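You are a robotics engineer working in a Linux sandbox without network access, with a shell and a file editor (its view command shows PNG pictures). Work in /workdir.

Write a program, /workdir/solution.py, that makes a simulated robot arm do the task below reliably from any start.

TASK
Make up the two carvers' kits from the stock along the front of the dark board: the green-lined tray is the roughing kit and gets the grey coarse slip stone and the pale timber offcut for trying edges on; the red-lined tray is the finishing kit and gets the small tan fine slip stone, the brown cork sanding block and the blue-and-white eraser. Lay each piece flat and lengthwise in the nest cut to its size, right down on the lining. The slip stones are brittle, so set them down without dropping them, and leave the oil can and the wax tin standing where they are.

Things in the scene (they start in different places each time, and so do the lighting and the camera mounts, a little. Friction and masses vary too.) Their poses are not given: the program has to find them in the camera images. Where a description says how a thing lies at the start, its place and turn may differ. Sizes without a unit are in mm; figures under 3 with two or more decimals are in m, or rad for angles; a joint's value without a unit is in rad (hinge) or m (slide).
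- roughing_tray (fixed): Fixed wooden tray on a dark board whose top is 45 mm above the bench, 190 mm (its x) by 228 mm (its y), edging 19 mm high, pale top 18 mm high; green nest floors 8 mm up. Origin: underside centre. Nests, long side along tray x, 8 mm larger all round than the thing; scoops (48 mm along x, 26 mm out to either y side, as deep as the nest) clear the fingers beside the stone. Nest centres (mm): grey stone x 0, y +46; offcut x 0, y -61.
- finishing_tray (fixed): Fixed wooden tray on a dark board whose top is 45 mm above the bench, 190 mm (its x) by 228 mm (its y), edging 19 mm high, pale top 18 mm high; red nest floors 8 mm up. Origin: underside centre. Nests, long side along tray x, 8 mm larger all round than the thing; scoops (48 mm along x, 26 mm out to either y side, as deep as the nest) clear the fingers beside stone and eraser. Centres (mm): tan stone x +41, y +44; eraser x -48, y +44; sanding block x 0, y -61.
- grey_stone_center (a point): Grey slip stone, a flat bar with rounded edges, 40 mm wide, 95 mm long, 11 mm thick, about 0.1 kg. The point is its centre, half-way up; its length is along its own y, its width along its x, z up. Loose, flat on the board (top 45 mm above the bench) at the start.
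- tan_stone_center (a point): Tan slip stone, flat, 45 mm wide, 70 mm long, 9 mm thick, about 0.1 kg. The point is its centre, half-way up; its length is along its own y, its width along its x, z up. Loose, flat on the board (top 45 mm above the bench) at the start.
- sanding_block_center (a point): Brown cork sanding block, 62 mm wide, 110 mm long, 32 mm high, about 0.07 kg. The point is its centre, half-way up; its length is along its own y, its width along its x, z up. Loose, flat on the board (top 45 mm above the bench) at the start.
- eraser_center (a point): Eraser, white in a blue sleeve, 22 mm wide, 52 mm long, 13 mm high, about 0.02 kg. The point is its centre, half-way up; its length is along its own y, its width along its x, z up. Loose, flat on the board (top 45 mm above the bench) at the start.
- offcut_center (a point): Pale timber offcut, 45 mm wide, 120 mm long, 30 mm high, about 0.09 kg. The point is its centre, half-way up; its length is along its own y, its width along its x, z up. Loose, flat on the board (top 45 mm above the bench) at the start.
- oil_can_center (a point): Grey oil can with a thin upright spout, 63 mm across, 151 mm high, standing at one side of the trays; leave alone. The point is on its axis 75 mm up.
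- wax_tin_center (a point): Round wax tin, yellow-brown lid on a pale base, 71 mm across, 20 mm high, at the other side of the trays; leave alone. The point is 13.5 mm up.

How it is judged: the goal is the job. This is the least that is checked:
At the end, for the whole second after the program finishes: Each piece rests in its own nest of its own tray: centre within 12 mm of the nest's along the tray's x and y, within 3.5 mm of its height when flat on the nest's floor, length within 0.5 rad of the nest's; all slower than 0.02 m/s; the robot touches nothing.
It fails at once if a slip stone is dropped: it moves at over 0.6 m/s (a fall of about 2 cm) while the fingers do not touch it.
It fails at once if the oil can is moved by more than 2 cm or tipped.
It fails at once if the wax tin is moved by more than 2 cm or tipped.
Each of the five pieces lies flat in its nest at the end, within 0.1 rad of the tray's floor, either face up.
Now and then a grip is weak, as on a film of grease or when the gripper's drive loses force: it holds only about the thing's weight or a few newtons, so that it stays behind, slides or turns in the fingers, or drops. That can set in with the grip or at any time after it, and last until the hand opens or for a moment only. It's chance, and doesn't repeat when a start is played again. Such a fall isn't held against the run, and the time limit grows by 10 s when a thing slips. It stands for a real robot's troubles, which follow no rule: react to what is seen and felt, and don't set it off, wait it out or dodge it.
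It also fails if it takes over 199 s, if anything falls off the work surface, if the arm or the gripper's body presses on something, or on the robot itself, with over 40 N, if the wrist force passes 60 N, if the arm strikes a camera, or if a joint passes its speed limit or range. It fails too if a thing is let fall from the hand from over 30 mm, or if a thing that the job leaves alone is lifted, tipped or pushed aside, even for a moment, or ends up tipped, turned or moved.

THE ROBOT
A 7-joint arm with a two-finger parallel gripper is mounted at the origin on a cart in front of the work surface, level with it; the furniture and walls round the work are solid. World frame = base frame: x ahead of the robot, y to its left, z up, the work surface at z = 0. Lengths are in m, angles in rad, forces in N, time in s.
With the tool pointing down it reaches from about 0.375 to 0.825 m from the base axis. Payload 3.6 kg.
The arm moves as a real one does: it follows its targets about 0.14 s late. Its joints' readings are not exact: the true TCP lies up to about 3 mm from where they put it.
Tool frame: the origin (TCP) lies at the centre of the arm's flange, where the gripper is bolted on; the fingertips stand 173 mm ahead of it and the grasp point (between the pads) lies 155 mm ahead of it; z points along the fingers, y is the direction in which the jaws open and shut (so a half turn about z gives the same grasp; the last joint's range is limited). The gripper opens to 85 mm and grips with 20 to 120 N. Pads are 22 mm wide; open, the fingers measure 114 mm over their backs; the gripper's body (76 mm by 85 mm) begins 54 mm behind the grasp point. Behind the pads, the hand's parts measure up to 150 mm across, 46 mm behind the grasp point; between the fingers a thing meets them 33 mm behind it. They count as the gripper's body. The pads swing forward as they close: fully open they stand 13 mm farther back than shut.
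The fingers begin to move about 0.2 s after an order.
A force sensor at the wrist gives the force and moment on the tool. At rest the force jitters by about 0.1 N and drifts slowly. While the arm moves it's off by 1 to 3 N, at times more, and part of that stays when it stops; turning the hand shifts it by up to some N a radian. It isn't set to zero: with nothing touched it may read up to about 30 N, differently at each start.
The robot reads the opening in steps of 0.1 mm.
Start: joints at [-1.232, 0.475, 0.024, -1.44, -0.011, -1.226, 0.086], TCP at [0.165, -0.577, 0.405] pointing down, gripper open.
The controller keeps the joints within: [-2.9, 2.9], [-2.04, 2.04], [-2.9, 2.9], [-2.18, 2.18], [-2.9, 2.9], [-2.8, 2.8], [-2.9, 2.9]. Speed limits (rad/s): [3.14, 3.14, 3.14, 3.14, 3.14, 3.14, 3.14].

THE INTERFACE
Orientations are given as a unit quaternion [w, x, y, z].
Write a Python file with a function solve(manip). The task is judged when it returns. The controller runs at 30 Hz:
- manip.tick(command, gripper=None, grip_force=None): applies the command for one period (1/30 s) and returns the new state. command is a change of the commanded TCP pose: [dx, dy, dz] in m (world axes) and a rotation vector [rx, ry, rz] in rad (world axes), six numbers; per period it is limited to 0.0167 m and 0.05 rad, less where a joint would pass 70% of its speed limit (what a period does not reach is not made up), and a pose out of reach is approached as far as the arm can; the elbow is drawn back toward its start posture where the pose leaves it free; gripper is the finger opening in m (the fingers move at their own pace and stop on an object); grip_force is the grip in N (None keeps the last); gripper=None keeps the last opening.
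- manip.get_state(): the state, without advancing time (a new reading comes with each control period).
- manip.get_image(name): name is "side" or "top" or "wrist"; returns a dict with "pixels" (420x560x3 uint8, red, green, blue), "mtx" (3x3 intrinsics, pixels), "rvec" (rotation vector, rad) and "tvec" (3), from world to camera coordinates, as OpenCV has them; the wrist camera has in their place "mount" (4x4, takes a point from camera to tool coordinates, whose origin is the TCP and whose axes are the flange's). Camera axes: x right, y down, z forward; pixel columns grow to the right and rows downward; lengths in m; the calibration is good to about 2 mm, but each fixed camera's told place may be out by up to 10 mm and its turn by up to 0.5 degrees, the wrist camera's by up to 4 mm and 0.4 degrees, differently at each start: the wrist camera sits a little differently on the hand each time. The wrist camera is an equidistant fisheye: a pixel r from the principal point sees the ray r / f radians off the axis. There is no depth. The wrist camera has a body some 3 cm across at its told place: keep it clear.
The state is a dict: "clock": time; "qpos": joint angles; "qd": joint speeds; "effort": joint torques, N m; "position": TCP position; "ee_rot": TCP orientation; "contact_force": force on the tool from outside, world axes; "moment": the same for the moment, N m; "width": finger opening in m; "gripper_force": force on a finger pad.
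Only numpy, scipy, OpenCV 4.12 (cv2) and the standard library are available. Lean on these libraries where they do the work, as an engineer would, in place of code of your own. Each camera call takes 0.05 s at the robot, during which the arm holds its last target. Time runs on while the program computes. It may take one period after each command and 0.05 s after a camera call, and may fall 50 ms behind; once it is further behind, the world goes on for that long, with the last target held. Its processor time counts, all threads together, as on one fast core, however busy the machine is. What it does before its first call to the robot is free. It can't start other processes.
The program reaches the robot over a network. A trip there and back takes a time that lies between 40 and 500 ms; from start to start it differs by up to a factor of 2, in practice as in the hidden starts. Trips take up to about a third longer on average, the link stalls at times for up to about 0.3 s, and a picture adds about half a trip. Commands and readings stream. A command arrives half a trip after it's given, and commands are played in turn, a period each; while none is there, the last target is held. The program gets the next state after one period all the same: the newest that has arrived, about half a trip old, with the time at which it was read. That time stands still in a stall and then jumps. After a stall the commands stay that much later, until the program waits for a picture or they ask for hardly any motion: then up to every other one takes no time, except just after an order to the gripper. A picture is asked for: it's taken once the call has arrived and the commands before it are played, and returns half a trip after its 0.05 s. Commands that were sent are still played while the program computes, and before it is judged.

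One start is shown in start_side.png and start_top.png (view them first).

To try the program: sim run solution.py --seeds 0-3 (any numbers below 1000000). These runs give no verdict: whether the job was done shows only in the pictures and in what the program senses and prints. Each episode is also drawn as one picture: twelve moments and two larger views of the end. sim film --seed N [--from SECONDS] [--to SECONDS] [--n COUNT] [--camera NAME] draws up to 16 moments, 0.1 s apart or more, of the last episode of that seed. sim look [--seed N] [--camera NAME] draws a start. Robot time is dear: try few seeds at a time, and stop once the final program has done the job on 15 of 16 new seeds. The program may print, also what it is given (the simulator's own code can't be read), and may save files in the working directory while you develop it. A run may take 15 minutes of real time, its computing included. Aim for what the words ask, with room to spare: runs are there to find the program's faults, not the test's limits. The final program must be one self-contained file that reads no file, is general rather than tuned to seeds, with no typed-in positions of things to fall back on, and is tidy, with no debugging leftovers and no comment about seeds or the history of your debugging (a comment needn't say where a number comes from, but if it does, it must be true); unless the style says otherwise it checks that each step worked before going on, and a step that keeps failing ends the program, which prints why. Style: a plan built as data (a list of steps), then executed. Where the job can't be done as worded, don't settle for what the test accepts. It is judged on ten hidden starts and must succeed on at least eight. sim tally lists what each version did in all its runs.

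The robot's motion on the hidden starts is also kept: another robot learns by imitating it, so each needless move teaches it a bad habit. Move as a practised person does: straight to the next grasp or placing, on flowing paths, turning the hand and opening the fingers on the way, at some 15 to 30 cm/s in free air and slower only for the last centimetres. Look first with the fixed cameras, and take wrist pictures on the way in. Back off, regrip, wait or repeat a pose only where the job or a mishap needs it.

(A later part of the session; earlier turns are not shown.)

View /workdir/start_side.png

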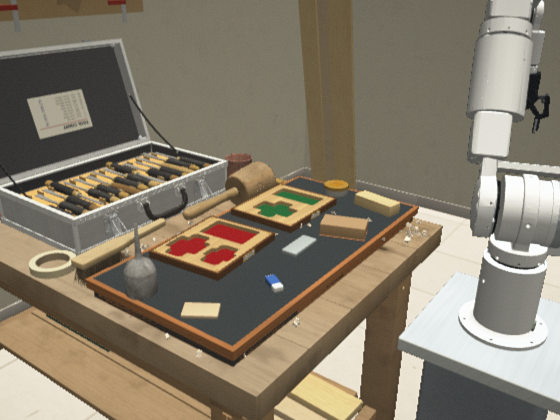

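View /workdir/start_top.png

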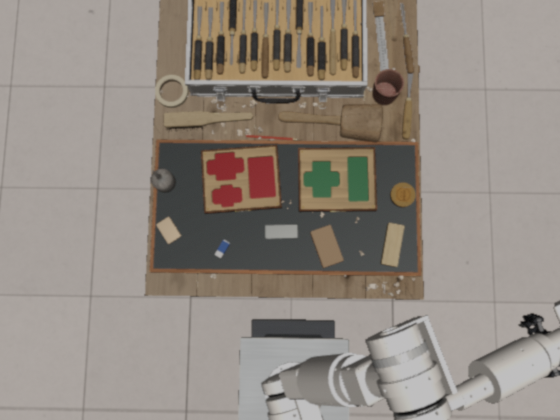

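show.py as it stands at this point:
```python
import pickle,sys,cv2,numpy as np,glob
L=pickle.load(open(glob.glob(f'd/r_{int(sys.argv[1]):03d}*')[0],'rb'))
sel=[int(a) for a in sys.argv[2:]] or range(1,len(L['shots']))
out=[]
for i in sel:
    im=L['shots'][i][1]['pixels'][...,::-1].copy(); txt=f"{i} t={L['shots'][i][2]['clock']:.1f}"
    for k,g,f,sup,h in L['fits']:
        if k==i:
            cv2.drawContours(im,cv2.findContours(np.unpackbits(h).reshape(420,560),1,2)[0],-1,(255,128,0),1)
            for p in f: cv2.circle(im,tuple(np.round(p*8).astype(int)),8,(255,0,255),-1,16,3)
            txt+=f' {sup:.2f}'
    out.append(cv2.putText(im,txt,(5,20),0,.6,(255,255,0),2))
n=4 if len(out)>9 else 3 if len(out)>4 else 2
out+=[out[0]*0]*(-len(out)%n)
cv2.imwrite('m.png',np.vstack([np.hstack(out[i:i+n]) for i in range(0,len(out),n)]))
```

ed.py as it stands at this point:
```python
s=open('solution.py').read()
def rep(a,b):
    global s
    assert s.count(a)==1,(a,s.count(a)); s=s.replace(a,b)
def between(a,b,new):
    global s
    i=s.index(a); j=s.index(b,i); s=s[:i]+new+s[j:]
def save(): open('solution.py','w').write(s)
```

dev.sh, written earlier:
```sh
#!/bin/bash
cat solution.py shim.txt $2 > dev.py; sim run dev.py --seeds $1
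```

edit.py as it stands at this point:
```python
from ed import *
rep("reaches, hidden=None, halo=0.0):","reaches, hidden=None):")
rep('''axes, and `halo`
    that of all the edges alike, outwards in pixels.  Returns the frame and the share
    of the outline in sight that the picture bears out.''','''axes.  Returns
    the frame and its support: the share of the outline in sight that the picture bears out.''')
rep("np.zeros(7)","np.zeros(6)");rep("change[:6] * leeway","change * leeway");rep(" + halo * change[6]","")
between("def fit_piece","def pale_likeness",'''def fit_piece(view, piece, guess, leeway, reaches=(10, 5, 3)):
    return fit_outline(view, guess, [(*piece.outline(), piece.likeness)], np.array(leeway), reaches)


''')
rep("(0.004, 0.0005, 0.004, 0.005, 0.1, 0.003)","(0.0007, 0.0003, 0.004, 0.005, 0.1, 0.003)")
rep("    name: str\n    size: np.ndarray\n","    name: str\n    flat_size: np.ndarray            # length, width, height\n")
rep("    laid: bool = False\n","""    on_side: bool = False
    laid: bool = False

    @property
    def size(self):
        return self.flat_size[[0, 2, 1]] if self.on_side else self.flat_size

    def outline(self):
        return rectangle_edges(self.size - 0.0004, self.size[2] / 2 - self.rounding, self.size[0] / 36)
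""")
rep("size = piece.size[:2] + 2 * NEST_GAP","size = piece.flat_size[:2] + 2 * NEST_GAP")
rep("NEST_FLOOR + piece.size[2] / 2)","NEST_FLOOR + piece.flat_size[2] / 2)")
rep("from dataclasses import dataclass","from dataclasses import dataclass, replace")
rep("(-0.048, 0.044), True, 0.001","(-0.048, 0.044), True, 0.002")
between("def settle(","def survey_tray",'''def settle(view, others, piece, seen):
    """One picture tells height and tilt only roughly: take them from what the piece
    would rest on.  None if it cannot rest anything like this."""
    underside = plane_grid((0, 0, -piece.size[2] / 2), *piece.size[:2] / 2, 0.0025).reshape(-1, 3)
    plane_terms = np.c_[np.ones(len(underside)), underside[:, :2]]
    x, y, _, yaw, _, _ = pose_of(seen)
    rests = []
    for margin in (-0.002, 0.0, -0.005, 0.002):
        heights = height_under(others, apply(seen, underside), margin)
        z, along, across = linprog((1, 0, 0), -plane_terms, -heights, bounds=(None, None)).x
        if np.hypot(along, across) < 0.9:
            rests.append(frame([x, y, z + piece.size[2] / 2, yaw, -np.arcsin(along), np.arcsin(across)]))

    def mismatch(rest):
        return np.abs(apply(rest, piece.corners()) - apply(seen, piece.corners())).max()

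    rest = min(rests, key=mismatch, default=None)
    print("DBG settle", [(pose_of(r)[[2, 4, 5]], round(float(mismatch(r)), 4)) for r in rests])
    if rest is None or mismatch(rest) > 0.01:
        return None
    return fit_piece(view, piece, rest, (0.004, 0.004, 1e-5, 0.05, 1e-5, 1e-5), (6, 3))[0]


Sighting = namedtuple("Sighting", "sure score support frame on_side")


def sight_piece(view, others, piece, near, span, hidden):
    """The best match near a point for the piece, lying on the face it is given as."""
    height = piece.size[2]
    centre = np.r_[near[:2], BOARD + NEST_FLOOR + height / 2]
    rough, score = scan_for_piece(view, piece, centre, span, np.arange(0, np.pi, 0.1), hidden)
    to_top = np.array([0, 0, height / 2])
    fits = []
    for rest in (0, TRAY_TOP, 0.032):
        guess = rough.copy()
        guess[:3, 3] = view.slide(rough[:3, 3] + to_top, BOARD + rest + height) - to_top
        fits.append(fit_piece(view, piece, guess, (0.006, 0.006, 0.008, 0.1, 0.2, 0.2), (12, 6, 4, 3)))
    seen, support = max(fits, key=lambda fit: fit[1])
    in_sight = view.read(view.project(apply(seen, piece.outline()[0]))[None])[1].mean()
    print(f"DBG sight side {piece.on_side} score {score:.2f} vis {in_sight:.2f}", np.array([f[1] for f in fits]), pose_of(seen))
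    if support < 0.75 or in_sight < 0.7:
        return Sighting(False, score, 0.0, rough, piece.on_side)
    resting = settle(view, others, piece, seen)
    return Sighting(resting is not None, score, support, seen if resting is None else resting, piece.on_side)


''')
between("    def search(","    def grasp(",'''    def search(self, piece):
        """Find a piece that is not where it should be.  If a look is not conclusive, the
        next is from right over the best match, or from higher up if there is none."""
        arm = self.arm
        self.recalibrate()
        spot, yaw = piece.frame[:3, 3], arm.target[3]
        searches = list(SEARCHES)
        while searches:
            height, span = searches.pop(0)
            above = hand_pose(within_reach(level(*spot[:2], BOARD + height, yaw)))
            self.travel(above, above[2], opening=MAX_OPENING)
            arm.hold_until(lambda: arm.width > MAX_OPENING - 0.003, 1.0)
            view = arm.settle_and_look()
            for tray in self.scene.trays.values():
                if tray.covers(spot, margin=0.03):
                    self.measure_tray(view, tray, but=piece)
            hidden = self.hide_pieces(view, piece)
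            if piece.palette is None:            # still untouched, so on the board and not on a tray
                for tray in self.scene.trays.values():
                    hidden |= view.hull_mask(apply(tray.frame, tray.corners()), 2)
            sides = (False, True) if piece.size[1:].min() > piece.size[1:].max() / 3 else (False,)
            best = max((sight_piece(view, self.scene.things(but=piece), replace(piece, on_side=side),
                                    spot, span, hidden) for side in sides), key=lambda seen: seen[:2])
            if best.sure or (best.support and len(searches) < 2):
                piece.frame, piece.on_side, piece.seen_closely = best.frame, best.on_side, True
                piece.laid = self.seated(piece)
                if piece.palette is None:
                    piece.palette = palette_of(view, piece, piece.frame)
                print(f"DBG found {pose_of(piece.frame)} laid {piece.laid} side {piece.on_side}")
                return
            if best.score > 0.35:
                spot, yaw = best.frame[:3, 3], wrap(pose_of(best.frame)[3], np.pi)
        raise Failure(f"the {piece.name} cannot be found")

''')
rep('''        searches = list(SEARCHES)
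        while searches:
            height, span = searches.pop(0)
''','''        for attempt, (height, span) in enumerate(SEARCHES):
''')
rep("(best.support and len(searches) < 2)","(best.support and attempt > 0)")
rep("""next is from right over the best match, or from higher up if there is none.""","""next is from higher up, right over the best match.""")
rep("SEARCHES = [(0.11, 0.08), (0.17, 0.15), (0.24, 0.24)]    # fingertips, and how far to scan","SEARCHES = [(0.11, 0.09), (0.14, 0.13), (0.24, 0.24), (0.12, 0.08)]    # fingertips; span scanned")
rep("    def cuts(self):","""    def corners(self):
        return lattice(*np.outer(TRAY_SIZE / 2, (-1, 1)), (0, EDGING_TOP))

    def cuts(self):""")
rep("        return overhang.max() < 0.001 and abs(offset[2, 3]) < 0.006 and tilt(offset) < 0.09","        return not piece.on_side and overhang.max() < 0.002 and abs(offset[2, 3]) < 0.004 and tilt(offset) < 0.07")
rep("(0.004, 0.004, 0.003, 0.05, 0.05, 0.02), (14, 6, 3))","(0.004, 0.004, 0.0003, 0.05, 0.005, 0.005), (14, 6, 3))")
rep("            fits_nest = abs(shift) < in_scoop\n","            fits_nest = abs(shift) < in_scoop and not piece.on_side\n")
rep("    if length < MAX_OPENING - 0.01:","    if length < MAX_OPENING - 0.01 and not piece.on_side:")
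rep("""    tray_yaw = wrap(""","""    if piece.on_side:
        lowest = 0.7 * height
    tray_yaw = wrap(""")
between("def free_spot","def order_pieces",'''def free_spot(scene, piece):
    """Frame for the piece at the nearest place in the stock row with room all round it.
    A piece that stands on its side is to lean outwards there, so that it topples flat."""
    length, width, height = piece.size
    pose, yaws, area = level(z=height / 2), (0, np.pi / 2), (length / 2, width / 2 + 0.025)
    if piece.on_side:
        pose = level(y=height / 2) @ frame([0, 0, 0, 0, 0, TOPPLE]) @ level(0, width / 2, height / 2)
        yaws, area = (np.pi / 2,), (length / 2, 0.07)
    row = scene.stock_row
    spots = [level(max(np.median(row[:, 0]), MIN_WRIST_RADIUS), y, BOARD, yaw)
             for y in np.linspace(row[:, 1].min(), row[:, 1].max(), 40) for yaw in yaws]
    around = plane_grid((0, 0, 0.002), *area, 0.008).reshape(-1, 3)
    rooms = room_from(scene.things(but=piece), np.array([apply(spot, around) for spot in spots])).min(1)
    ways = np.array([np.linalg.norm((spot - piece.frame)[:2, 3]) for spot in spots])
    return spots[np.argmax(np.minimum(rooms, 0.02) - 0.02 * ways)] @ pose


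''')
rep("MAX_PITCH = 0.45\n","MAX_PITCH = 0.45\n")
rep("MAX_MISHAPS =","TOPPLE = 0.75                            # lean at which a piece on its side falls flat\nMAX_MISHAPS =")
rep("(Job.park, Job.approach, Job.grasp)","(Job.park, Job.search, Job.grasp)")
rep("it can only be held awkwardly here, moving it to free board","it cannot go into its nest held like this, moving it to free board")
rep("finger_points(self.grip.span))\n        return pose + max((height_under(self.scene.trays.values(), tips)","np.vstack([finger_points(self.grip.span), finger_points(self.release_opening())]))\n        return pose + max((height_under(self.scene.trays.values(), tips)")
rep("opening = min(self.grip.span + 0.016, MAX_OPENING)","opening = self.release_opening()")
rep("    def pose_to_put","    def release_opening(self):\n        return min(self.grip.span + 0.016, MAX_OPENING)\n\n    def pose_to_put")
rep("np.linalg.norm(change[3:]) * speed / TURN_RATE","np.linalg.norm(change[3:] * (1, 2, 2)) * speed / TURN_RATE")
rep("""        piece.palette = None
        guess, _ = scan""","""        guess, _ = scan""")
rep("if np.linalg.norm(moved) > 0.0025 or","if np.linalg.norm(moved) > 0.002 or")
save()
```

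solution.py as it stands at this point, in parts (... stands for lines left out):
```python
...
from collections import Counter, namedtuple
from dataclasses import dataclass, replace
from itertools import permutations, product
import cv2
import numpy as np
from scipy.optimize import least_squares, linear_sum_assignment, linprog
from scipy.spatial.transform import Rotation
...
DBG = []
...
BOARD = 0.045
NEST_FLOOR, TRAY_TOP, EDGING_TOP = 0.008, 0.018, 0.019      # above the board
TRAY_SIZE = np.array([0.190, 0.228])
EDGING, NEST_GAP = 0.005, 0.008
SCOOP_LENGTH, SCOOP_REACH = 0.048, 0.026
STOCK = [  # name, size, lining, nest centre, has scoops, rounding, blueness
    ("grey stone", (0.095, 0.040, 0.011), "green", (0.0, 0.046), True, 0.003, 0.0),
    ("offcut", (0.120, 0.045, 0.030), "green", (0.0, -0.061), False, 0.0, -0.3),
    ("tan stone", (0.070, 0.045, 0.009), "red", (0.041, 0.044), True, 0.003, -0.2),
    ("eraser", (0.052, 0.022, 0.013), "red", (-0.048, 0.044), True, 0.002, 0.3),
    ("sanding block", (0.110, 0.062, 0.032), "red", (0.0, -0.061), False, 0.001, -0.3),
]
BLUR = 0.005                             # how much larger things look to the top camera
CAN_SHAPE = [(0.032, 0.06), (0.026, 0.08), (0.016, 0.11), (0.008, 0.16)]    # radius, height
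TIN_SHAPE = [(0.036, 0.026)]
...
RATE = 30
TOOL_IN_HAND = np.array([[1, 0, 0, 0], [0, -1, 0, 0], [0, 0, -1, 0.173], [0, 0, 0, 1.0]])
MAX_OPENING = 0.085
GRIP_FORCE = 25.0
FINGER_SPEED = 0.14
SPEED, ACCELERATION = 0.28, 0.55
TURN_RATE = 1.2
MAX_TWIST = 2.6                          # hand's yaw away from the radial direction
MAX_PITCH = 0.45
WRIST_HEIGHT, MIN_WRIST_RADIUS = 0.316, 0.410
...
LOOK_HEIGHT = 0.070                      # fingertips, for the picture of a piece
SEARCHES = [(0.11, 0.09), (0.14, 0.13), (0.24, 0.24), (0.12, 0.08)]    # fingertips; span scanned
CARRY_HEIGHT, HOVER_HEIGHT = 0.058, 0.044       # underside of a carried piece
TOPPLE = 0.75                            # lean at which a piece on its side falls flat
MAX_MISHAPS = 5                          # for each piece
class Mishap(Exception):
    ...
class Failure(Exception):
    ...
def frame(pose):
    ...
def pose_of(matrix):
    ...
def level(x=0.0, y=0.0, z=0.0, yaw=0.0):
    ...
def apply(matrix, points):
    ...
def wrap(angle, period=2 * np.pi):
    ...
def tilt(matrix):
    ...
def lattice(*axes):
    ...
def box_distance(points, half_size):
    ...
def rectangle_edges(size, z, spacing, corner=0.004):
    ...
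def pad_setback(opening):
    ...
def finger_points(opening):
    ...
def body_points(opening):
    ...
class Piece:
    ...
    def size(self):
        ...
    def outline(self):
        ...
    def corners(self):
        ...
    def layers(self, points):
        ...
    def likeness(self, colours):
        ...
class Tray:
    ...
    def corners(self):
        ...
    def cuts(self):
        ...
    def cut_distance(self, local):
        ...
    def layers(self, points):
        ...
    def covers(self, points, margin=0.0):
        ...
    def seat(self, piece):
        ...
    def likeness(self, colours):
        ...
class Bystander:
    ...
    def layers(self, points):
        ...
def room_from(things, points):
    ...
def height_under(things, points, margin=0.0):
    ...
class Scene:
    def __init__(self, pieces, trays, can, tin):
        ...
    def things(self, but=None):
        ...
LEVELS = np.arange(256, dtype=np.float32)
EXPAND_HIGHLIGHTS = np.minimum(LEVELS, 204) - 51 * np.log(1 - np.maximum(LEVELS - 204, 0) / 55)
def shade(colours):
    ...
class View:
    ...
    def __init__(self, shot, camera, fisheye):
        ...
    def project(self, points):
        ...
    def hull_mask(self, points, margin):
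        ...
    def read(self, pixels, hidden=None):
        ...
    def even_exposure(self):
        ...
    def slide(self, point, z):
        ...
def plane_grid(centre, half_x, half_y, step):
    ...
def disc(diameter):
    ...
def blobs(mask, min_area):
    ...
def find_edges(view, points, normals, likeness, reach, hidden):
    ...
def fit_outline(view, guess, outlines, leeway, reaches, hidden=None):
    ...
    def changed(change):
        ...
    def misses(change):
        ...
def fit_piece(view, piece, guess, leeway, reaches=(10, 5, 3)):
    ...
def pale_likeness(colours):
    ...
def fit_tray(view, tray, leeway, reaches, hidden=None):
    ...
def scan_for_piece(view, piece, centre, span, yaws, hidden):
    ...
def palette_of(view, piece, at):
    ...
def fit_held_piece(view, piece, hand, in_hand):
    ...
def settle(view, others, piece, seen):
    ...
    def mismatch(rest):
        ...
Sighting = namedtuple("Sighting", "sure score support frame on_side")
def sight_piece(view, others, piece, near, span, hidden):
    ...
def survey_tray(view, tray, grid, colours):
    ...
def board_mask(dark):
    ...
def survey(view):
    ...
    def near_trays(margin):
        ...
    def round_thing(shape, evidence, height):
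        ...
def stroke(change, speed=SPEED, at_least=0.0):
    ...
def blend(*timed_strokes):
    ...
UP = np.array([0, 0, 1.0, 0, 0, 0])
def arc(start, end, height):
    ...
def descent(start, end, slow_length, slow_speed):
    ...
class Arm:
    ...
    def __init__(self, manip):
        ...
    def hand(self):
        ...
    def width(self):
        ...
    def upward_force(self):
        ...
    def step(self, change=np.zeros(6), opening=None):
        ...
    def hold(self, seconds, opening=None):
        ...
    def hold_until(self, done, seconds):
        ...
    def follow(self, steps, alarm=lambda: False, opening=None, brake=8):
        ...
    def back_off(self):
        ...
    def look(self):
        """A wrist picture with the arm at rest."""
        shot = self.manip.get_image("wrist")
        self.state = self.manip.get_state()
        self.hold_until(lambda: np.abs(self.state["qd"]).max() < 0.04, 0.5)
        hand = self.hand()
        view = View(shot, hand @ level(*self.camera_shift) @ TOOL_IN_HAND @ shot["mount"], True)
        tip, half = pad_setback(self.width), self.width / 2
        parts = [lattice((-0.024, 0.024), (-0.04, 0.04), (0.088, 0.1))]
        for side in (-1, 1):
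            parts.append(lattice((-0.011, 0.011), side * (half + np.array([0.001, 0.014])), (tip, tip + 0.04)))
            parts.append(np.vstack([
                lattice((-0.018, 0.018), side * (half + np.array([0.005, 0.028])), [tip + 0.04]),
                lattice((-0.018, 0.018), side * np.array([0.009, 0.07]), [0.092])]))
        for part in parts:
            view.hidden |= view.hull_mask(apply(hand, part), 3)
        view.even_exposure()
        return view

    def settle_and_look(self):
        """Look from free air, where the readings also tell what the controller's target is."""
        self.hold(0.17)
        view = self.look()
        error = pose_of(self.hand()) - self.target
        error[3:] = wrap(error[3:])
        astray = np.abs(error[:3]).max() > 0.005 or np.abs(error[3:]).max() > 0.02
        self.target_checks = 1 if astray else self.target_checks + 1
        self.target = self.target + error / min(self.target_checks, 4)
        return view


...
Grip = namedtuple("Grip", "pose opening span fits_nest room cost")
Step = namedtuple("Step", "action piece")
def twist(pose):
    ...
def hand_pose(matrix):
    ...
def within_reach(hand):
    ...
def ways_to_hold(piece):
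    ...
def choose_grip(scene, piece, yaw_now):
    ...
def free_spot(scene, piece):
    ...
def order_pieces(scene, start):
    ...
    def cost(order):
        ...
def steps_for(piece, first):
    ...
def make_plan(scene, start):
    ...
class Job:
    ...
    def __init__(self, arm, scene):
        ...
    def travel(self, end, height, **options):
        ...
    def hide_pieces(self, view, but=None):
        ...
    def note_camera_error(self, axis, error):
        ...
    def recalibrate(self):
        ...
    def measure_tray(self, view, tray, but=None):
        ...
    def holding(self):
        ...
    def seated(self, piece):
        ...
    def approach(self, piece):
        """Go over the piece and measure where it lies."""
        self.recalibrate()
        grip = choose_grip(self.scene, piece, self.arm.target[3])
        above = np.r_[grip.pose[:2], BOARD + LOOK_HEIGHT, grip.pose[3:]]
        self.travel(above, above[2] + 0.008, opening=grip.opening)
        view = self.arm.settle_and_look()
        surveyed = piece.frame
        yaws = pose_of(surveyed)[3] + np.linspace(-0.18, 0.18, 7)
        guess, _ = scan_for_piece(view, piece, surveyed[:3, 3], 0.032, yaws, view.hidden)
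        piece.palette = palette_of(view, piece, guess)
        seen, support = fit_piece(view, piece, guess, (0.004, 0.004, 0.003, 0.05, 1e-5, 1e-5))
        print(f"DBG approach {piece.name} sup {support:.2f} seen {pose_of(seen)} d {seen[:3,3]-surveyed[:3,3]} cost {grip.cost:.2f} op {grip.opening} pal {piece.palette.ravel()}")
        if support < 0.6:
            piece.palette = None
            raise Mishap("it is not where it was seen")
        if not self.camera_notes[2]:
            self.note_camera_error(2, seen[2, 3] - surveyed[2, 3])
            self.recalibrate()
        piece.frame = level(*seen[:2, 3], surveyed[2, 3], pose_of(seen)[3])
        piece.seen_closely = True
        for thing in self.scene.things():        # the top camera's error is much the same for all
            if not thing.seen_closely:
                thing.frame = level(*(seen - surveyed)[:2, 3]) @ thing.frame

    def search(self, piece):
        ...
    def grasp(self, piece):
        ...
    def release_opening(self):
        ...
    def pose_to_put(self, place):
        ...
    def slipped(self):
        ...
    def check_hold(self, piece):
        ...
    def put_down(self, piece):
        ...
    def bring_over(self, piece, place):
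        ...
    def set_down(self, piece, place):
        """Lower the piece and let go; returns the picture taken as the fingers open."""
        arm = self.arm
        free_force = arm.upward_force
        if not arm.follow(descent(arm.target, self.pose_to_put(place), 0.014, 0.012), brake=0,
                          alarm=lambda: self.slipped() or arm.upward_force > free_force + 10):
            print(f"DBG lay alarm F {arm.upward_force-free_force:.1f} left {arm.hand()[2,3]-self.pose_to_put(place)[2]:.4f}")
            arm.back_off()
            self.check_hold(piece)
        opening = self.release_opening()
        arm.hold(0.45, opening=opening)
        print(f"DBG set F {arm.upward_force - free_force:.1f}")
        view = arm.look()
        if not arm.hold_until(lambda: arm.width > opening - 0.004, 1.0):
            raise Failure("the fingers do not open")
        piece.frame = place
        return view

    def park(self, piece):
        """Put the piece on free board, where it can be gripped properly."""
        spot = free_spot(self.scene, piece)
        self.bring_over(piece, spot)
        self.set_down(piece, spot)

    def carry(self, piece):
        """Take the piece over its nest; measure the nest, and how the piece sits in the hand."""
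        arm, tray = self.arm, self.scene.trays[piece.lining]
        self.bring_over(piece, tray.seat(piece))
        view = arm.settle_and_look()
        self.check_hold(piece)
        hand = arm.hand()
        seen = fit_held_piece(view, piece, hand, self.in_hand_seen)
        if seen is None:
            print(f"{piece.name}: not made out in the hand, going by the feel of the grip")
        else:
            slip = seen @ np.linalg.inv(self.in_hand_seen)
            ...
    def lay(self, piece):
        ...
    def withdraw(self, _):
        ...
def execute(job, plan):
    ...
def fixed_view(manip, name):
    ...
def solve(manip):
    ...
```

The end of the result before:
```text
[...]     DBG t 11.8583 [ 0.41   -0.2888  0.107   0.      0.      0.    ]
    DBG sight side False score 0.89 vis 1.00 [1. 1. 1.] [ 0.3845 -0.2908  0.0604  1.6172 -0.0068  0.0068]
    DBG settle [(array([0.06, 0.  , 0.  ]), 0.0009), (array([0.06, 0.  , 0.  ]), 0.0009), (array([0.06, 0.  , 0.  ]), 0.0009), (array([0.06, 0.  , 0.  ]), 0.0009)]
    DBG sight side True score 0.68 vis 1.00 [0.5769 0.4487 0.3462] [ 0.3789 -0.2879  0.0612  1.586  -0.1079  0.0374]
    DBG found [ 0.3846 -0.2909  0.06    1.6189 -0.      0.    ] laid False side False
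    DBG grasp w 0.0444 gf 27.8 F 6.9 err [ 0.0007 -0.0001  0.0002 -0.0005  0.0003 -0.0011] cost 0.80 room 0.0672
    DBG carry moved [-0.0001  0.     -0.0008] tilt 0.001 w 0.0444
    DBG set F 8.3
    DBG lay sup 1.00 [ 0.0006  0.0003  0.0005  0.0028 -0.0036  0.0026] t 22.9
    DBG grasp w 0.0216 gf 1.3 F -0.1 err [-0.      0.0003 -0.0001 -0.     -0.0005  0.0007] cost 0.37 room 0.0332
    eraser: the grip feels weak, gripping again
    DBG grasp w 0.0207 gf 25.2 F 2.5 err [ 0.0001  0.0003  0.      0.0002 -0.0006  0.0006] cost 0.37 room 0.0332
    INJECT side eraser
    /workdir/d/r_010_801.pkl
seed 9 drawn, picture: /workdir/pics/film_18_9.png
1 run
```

```bash
cd /workdir; wc -l solution.py; grep -c "^def \|^class " solution.py; grep "^def \|^class " solution.py | sort | uniq -d
cat > side.txt <<'E'
_D={'at':None,'n':0,'k':0}
_carry=Job.carry
def make_plan(scene,start): return steps_for(scene.pieces[4],Job.approach)+[Step(Job.withdraw,None)]
def carry(self,piece):
    if not _D['k']: _D.update(at=1,job=self,p=piece,k=1)
    try: return _carry(self,piece)
    finally: _D['at']=None
Job.carry=carry
def _inject(s,c,g,f):
    if _D['at'] is not None:
        j,p=_D['job'],_D['p']
        if j.arm.target[1]>YY:
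            print('INJECT',p.name,j.arm.state['clock']); _D['at']=None; _D['n']=7; return c,p.size[1]+.003,f
    if _D['n']:
        _D['n']-=1
        if not _D['n'] and g is None: return c,0.0,f
    return c,g,f
E
python3 - <<'E'
import pickle,glob,numpy as np
T=pickle.load(open(glob.glob('d/r_009*')[0],'rb'))['ticks']
c=np.cumsum([t[0][:3] for t in T],0)+[.165,-.577,.405]
print([(c[i],t[2]['clock']) for i,t in enumerate(T) if t[1] is not None and abs(t[1]-.065)<1e-6])
E
```

```text
1169 solution.py
56
[(array([0.54482556, 0.0342922 , 0.2837145 ]), 68.6417)]
```

```bash
cd /workdir; echo "YY=0.030" >> side.txt; ./dev.sh 8 side.txt > log3.txt;  grep -v -E "tray sup|approach" log3.txt | cut -c1-200
```

```text
seed 8: ran (53.72 s, 1.38 s of it while the program computed)
  peaks (forces smoothed over 0.04 s; joint_speed as a share of its limit): {'wrist_N': 6.75, 'joint_speed': 0.34}
  printed:
    DBG grasp w 0.0620 gf 28.5 F 1.3 err [ 0.0015 -0.0001  0.0001  0.0003 -0.0038 -0.0005] cost 0.10 room 0.0825
    DBG   inhand sup 1.00 [-0.0003  0.0024  0.0079 -0.003   0.0035 -0.0015] exp [-0.0015  0.      0.0076 -0.0003  0.0038  0.0005]
    INJECT sanding block 6.9083
    sanding block, carry: it slipped from the fingers
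    DBG t 8.2833 [ 0.596   0.0984  0.1201  0.0286 -0.0085  0.002 ]
    DBG sight side False score 0.35 vis 0.76 [0.6667 0.6176 0.6154] [ 0.5763  0.0146  0.0565  0.0728 -0.0636 -0.0067]
    DBG sight side True score 0.50 vis 0.64 [1.     1.     0.7451] [0.5763 0.0377 0.0681 0.0616 0.0297 0.1461]
    DBG sight side False score 0.47 vis 1.00 [0.71 0.7  0.69] [ 0.5739  0.0434  0.0778  0.063   0.1959 -0.3195]
    DBG sight side True score 0.84 vis 1.00 [0.9625 0.95   0.825 ] [ 0.5776  0.0253  0.0741  0.065   0.0441 -0.299 ]
    DBG settle [(array([ 0.0855,  0.    , -0.6859]), 0.0248), (array([ 0.0863,  0.0504, -0.5274]), 0.0187), (array([0.076, 0.   , 0.   ]), 0.0104), (array([ 0.087 ,  0.0555, -0.5551]), 0.0205)]
    DBG found [ 0.5776  0.0253  0.0741  0.065   0.0441 -0.299 ] laid False side True
    DBG grasp w 0.0366 gf 24.1 F 5.5 err [ 0.0006 -0.0006  0.0004  0.0001 -0.0018 -0.0006] cost 3.03 room 0.2810
    sanding block, grasp: the fingers did not close on it
    DBG t 15.3833 [ 0.5776  0.0253  0.0741  0.065   0.0441 -0.299 ]
    DBG sight side False score 0.47 vis 1.00 [0.63 0.69 0.69] [ 0.5752  0.0422  0.0818  0.074   0.1286 -0.1963]
    DBG sight side True score 0.84 vis 1.00 [0.9625 0.95   0.8   ] [ 0.5782  0.0221  0.0745  0.0701  0.0292 -0.2645]
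    DBG settle [(array([ 0.0855, -0.    , -0.6859]), 0.0245), (array([ 0.0863,  0.0543, -0.5105]), 0.0198), (array([0.076, 0.   , 0.   ]), 0.0087), (array([ 0.0869,  0.0532, -0.5603]), 0.0218)]
    DBG found [0.5791 0.0222 0.076  0.0624 0.     0.    ] laid False side True
    DBG grasp w 0.0319 gf 25.5 F 2.8 err [ 0.0014 -0.     -0.0014 -0.0014 -0.0039  0.0001] cost 3.01 room 0.2646
    DBG   inhand sup 1.00 [-0.0022 -0.0004 -0.0196  0.0007  0.0237 -0.0247] exp [-0.0014  0.     -0.0103  0.0014  0.0039 -0.0001]
    sanding block: it cannot go into its nest held like this, moving it to free board
    DBG set F -0.2
    DBG sight side False score 0.25 vis 0.93 [0.35   0.3511 0.3587] [ 0.3602  0.0752  0.0871  1.4682 -0.1678 -0.0193]
    DBG sight side True score 0.44 vis 0.94 [0.825  0.8919 0.8784] [ 0.3594  0.0878  0.0909  1.5674 -0.0094 -0.1422]
    DBG settle [(array([0.076, 0.   , 0.   ]), 0.018), (array([0.076, 0.   , 0.   ]), 0.018), (array([0.076, 0.   , 0.   ]), 0.018), (array([0.076, 0.   , 0.   ]), 0.018)]
    DBG sight side False score 0.32 vis 1.00 [0.68 0.69 0.68] [ 0.3296  0.0569  0.0723  1.5623 -0.0294 -0.5413]
    DBG sight side True score 0.36 vis 0.86 [0.8852 0.8939 0.8986] [ 0.3384  0.0668  0.1125  1.5673 -0.0139  0.1045]
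    DBG settle [(array([0.076, 0.   , 0.   ]), 0.0391), (array([0.076, 0.   , 0.   ]), 0.0391), (array([0.076, 0.   , 0.   ]), 0.0391), (array([0.076, 0.   , 0.   ]), 0.0391)]
    DBG found [ 0.3384  0.0668  0.1125  1.5673 -0.0139  0.1045] laid False side True
    DBG grasp w 0.0000 gf 0.0 F -0.1 err [-0.0004 -0.0001 -0.002  -0.0005 -0.0002  0.0013] cost 3.67 room 0.3849
    sanding block, grasp: the fingers did not close on it
    DBG t 34.975 [ 0.3384  0.0668  0.1125  1.5673 -0.0139  0.1045]
    DBG sight side False score 0.34 vis 1.00 [0.7  0.65 0.28] [ 0.3255  0.0491  0.0578  1.5683 -0.0144 -0.5094]
    DBG sight side True score 0.42 vis 0.90 [0.8939 0.9014 0.9028] [ 0.3421  0.0681  0.1065  1.5699 -0.0112 -0.0572]
    DBG settle [(array([0.076, 0.   , 0.   ]), 0.0321), (array([0.076, 0.   , 0.   ]), 0.0321), (array([0.076, 0.   , 0.   ]), 0.0321), (array([0.076, 0.   , 0.   ]), 0.0321)]
    DBG sight side False score 0.35 vis 1.00 [0.7  0.68 0.68] [ 0.3238  0.0446  0.0566  1.5632 -0.034  -0.4779]
    DBG sight side True score 0.37 vis 1.00 [0.475  0.8875 0.875 ] [ 0.3345  0.0869  0.1139  1.5653 -0.0241  0.1699]
    DBG settle [(array([0.076, 0.   , 0.   ]), 0.0424), (array([0.076, 0.   , 0.   ]), 0.0424), (array([0.076, 0.   , 0.   ]), 0.0424), (array([0.076, 0.   , 0.   ]), 0.0424)]
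    DBG found [ 0.3345  0.0869  0.1139  1.5653 -0.0241  0.1699] laid False side True
    DBG grasp w 0.0000 gf 0.0 F -0.2 err [-0.0001 -0.0001 -0.0017 -0.0006 -0.0003  0.0005] cost 3.66 room 0.4029
    sanding block, grasp: the fingers did not close on it
    DBG t 43.5333 [ 0.3345  0.0869  0.1139  1.5653 -0.0241  0.1699]
    DBG sight side False score 0.32 vis 0.86 [0.7128 0.7222 0.75  ] [ 0.3348  0.0626  0.0884  1.5697 -0.0141 -0.6334]
    DBG settle [(array([0.061, 0.   , 0.   ]), 0.0497), (array([0.061, 0.   , 0.   ]), 0.0497), (array([0.061, 0.   , 0.   ]), 0.0497), (array([0.061, 0.   , 0.   ]), 0.0497)]
    DBG sight side True score 0.42 vis 0.90 [0.825  0.8986 0.9583] [ 0.3396  0.0887  0.1069  1.5703 -0.0089 -0.0343]
    DBG settle [(array([0.076, 0.   , 0.   ]), 0.0319), (array([0.076, 0.   , 0.   ]), 0.0319), (array([0.076, 0.   , 0.   ]), 0.0319), (array([0.076, 0.   , 0.   ]), 0.0319)]
    DBG sight side False score 0.35 vis 1.00 [0.69 0.69 0.65] [ 0.3246  0.051   0.0611  1.5804  0.013  -0.4947]
    DBG sight side True score 0.37 vis 0.82 [0.8793 0.8871 0.8923] [ 0.3368  0.0658  0.1177  1.5733 -0.0082  0.0805]
    DBG settle [(array([0.076, 0.   , 0.   ]), 0.0436), (array([0.076, 0.   , 0.   ]), 0.0436), (array([0.076, 0.   , 0.   ]), 0.0436), (array([0.076, 0.   , 0.   ]), 0.0436)]
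    DBG found [ 0.3368  0.0658  0.1177  1.5733 -0.0082  0.0805] laid False side True
    DBG grasp w 0.0000 gf 0.0 F -0.2 err [ 0.     -0.0001 -0.0016 -0.0004 -0.0002  0.0002] cost 3.67 room 0.3857
    sanding block, grasp: the fingers did not close on it
    DBG t 52.1667 [ 0.3368  0.0658  0.1177  1.5733 -0.0082  0.0805]
    Stopped: too many mishaps with the sanding block
    /workdir/d/r_011_866.pkl
seed 8 drawn, picture: /workdir/pics/film_19_8.png
1 run
```

```bash
cd /workdir; python3 show.py 11 4 5 7 8 9 10; sim film --seed 8 --from 19 --to 28 --n 16 --camera side
```

View /workdir/m.png

```text
picture: /workdir/pics/part_0_8.png
```

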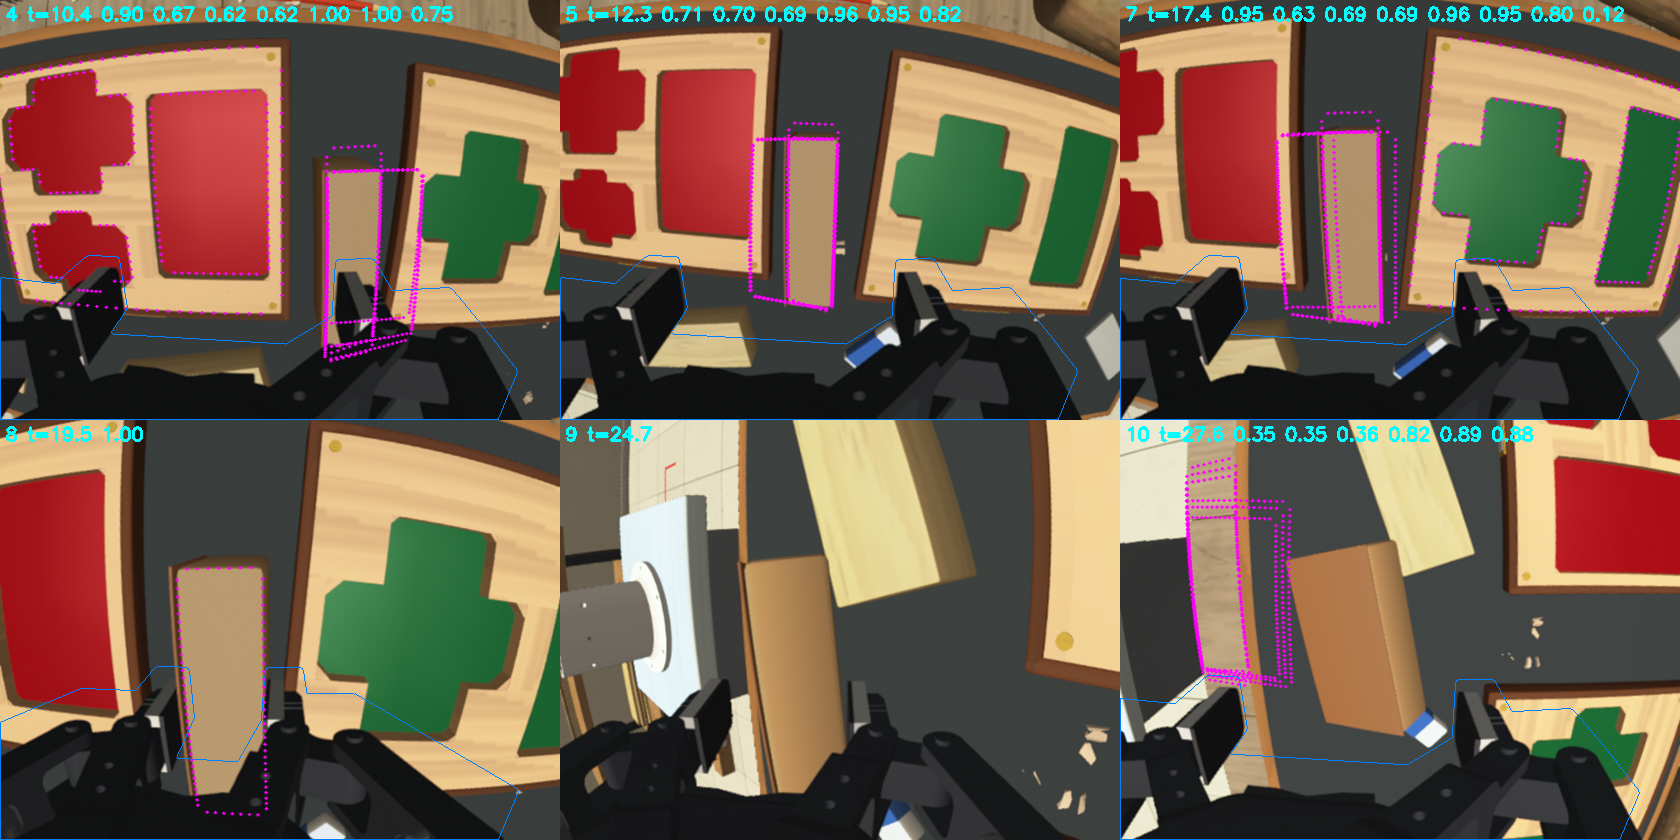

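```bash
cd /workdir; cat > edit.py <<'E'
from ed import *
between("def settle(","Sighting =",'''def resting_frame(others, piece, seen):
    """How the piece would rest about where it was seen, and how far that is from what was seen.

    One picture tells height and tilt only roughly; what the piece lies on tells them better.
    """
    to_top = np.array([0, 0, piece.size[2] / 2])
    underside = plane_grid(-to_top, *piece.size[:2] / 2, 0.0025).reshape(-1, 3)
    plane_terms = np.c_[np.ones(len(underside)), underside[:, :2]]
    top, yaw = apply(seen, to_top), pose_of(seen)[3]
    top_corners = piece.corners()[1::2]
    best, best_mismatch = seen, np.inf
    for stance, margin in product((seen, level(*top - to_top, yaw)), (-0.002, 0.0, -0.005, 0.002)):
        heights = height_under(others, apply(stance, underside), margin)
        z, along, across = linprog((1, 0, 0), -plane_terms, -heights, bounds=(None, None)).x
        if np.hypot(along, across) < 0.9:
            rest = frame([0, 0, z + to_top[2], yaw, -np.arcsin(along), np.arcsin(across)])
            rest[:2, 3] = (top - apply(rest, to_top))[:2]
            mismatch = np.abs(apply(rest, top_corners) - apply(seen, top_corners)).max()
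            if mismatch < best_mismatch:
                best, best_mismatch = rest, mismatch
    return best, best_mismatch


''')
between("Sighting =","def survey_tray",'''# certainty: 2 sure, 1 likely, 0 a mere patch of colour; guise: the piece as it was looked for
Sighting = namedtuple("Sighting", "certainty score frame guise")


def sight_piece(view, others, guise, near, span, hidden):
    """The best match for a piece near a point; it may lie aslant or on other things."""
    to_top = np.array([0, 0, guise.size[2] / 2])
    centre = np.r_[near[:2], BOARD + NEST_FLOOR] + to_top
    rough, score = scan_for_piece(view, guise, centre, span, np.arange(0, np.pi, 0.1), hidden)
    fits = []
    for height in (0, TRAY_TOP, 0.032):
        guess = rough.copy()
        guess[:3, 3] = view.slide(rough[:3, 3] + to_top, BOARD + height + guise.size[2]) - to_top
        fits.append(fit_piece(view, guise, guess, (0.006, 0.006, 0.008, 0.1, 0.2, 0.2), (12, 6, 4, 3)))
    seen, support = max(fits, key=lambda fit: fit[1])
    in_sight = view.read(view.project(apply(seen, guise.outline()[0]))[None])[1].mean()
    print(f"DBG sight side {guise.on_side} score {score:.2f} vis {in_sight:.2f}", np.array([f[1] for f in fits]), pose_of(seen))
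    if support < 0.75 or in_sight < 0.7:
        return Sighting(0, score, rough, guise)
    rest, mismatch = resting_frame(others, guise, seen)
    print(f"DBG rest {pose_of(rest)} {mismatch:.4f}")
    if mismatch > 0.01:
        return Sighting(int(mismatch < 0.02 and support > 0.85), score, seen, guise)
    top = apply(rest, to_top)
    rest[:3, 3] += view.slide(apply(seen, to_top), top[2]) - top
    return Sighting(2, score, fit_piece(view, guise, rest, (0.004, 0.004, 1e-5, 0.05, 1e-5, 1e-5), (4, 3))[0], guise)


''')
between("            hidden = self.hide_pieces(view, piece)\n","        raise Failure(f\"the {piece.name} cannot be found",'''            best = max(self.sightings(view, piece, spot, span, attempt > 0), key=lambda seen: seen[:2])
            if best.certainty > (attempt == 0):
                piece.frame, piece.on_side, piece.seen_closely = best.frame, best.guise.on_side, True
                if best.guise.palette is None:
                    piece.palette = palette_of(view, piece, piece.frame)
                piece.laid = self.seated(piece)
                print(f"DBG found {pose_of(piece.frame)} laid {piece.laid} side {piece.on_side}")
                return
            if best.score > 0.4:
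                spot, yaw = best.frame[:3, 3], wrap(pose_of(best.frame)[3], np.pi)
''')
rep("    def search(self",'''    def sightings(self, view, piece, spot, span, any_colour):
        """Look for the piece flat, on its side and, on the bare board, with another face up."""
        others, hidden = self.scene.things(but=piece), self.hide_pieces(view, piece)
        if piece.palette is not None:
            can_stand = piece.flat_size[2] > piece.flat_size[1] / 3
            for on_side in {False, can_stand}:
                yield sight_piece(view, others, replace(piece, on_side=on_side), spot, span, hidden)
        if piece.palette is None or any_colour:
            for tray in self.scene.trays.values():
                hidden |= view.hull_mask(apply(tray.frame, tray.corners()), 2)
            seen = sight_piece(view, others, replace(piece, on_side=False, palette=None), spot, span, hidden)
            yield seen._replace(score=seen.score / 3)

    def search(self''')
between("def free_spot","def order_pieces",'''def free_spot(scene, piece):
    """Frame for the piece lying flat at the nearest place in the stock row with room round it."""
    length, width, height = piece.flat_size
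    row = scene.stock_row
    xs, yaws = MIN_WRIST_RADIUS + np.array([0, 0.02, 0.04]), (0, np.pi / 2)
    if piece.on_side:                        # it is to topple outwards, with the hand beyond it
        xs, yaws = [MIN_WRIST_RADIUS - 0.02], (np.pi / 2,)
    spots = [level(x, y, BOARD + height / 2, yaw)
             for x, y, yaw in product(xs, np.linspace(row[:, 1].min(), row[:, 1].max(), 40), yaws)]
    around = plane_grid((0, 0, 0), length / 2, width / 2 + 0.025, 0.008).reshape(-1, 3)
    rooms = room_from(scene.things(but=piece), np.array([apply(spot, around) for spot in spots])).min(1)
    ways = np.array([np.linalg.norm((spot - piece.frame)[:2, 3]) for spot in spots])
    return spots[np.argmax(np.minimum(rooms, 0.025) - 0.02 * ways)]


''')
between("    def park(","    def carry(",'''    def park(self, piece):
        """Put the piece on free board, where it can be gripped properly.  One that stands
        on its side is set on its edge, leaning so far that it topples flat."""
        place = spot = free_spot(self.scene, piece)
        if piece.on_side:
            _, width, height = piece.flat_size
            edge = spot @ level(0, width / 2, -height / 2)
            place = edge @ frame([0, 0, 0, 0, 0, TOPPLE]) @ level(0, height / 2, width / 2)
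        self.bring_over(piece, place)
        self.set_down(piece, place)
        piece.frame, piece.on_side, piece.palette = spot, False, None

''')
rep("(Job.park, Job.search, Job.grasp)","(Job.park, Job.approach, Job.grasp)")
rep("""        piece.seen_closely = True
        for thing in self.scene.things():        # the top camera's error is much the same for all
            if not thing.seen_closely:
                thing.frame = level(*(seen - surveyed)[:2, 3]) @ thing.frame
""","""        if not piece.seen_closely:
            piece.seen_closely = True
            for thing in self.scene.things():    # the top camera's error is much the same for all
                if not thing.seen_closely:
                    thing.frame = level(*(seen - surveyed)[:2, 3]) @ thing.frame
""")
rep("        piece.frame = place\n        return view","        return view")
save()
E
python3 edit.py; ./dev.sh 8 side.txt > log3.txt;  grep -v -E "tray sup" log3.txt | cut -c1-200
```

```text
seed 8: ran (36.93 s, 0.68 s of it while the program computed)
  peaks (forces smoothed over 0.04 s; joint_speed as a share of its limit): {'wrist_N': 15.88, 'joint_speed': 0.32}
  printed:
    DBG approach sanding block sup 1.00 seen [ 0.4056 -0.1411  0.0586  0.1244  0.     -0.    ] d [-0.0009  0.007  -0.0024] cost 0.53 op 0.085 pal [ 0.1825 -0.3231  5.0409  0.1826 -0.3118  5.0447]
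    DBG grasp w 0.0620 gf 28.4 F 1.2 err [ 0.0015 -0.0001  0.0001 -0.0003 -0.0036 -0.0005] cost 0.10 room 0.0825
    DBG   inhand sup 1.00 [-0.0003  0.0024  0.0079 -0.003   0.0042 -0.0014] exp [-0.0014  0.      0.0076  0.0003  0.0036  0.0005]
    INJECT sanding block 6.9083
    sanding block, carry: it slipped from the fingers
    DBG t 8.2833 [ 0.5961  0.0985  0.1201  0.0285 -0.0089  0.0021]
    DBG sight side False score 0.35 vis 0.68 [0.6184 0.6324 0.5342] [0.5766 0.0203 0.0751 0.0634 0.0619 0.2136]
    DBG sight side True score 0.49 vis 0.60 [0.9608 0.9787 0.75  ] [0.578  0.0442 0.0844 0.063  0.0521 0.3088]
    DBG sight side False score 0.47 vis 1.00 [0.65 0.7  0.69] [ 0.5743  0.0429  0.0783  0.068   0.1944 -0.2899]
    DBG sight side True score 0.84 vis 1.00 [0.9625 0.9625 0.825 ] [ 0.5778  0.0241  0.0739  0.0704  0.0506 -0.2974]
    DBG rest [0.5786 0.0333 0.076  0.0704 0.     0.    ] 0.0110
    DBG sight side False score 0.51 vis 1.00 [0.43 0.48 0.47] [ 0.5758  0.0485  0.085   0.068   0.1034 -0.01  ]
    DBG found [ 0.5778  0.0241  0.0739  0.0704  0.0506 -0.2974] laid False side True
    DBG grasp w 0.0367 gf 24.2 F 5.5 err [ 0.0007 -0.0006  0.0004  0.0006 -0.0019 -0.0007] cost 3.03 room 0.2798
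    sanding block, grasp: the fingers did not close on it
    DBG t 15.4667 [ 0.5778  0.0241  0.0739  0.0704  0.0506 -0.2974]
    DBG sight side False score 0.46 vis 1.00 [0.63 0.7  0.7 ] [ 0.5752  0.0421  0.0815  0.0819  0.1599 -0.1429]
    DBG sight side True score 0.84 vis 1.00 [0.9625 0.95   0.7875] [ 0.5786  0.0208  0.0748  0.0769  0.0339 -0.2679]
    DBG rest [0.579  0.0291 0.076  0.0769 0.     0.    ] 0.0084
    DBG found [ 0.5791  0.0294  0.076   0.0741  0.     -0.    ] laid False side True
    DBG grasp w 0.0319 gf 22.7 F -0.0 err [ 0.0011  0.0001 -0.0015 -0.0003 -0.0033  0.0002] cost 3.02 room 0.2717
    DBG   inhand sup 1.00 [-0.0021 -0.0004 -0.0196  0.0036  0.026  -0.0257] exp [-0.0012  0.     -0.0102  0.0003  0.0033 -0.0002]
    sanding block: it cannot go into its nest held like this, moving it to free board
    DBG set F 2.3
    DBG approach sanding block sup 1.00 seen [ 0.3935 -0.0124  0.0609  1.5601 -0.      0.    ] d [ 0.0035 -0.0028 -0.0001] cost 1.49 op 0.085 pal [ 0.181  -0.3133  5.0708  0.1809 -0.3282  5.0655]
    DBG grasp w 0.0622 gf 28.2 F 16.0 err [ 0.     -0.0006 -0.0014 -0.0017 -0.0011 -0.0008] cost 1.50 room 0.0699
    DBG   inhand sup 1.00 [-0.0006  0.0005  0.006  -3.1396 -0.0023 -0.0525] exp [-0.0006  0.      0.0056 -3.1399  0.0001 -0.0524]
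    DBG carry moved [-0.0002  0.0002 -0.0005] tilt 0.004 w 0.0621
    DBG set F 5.6
    DBG lay sup 1.00 [-0.0004 -0.0005 -0.0001 -0.0031  0.0014 -0.0007] t 34.7
    Both kits are made up.
    /workdir/d/r_012_941.pkl
seed 8 drawn, picture: /workdir/pics/film_20_8.png
1 run
```

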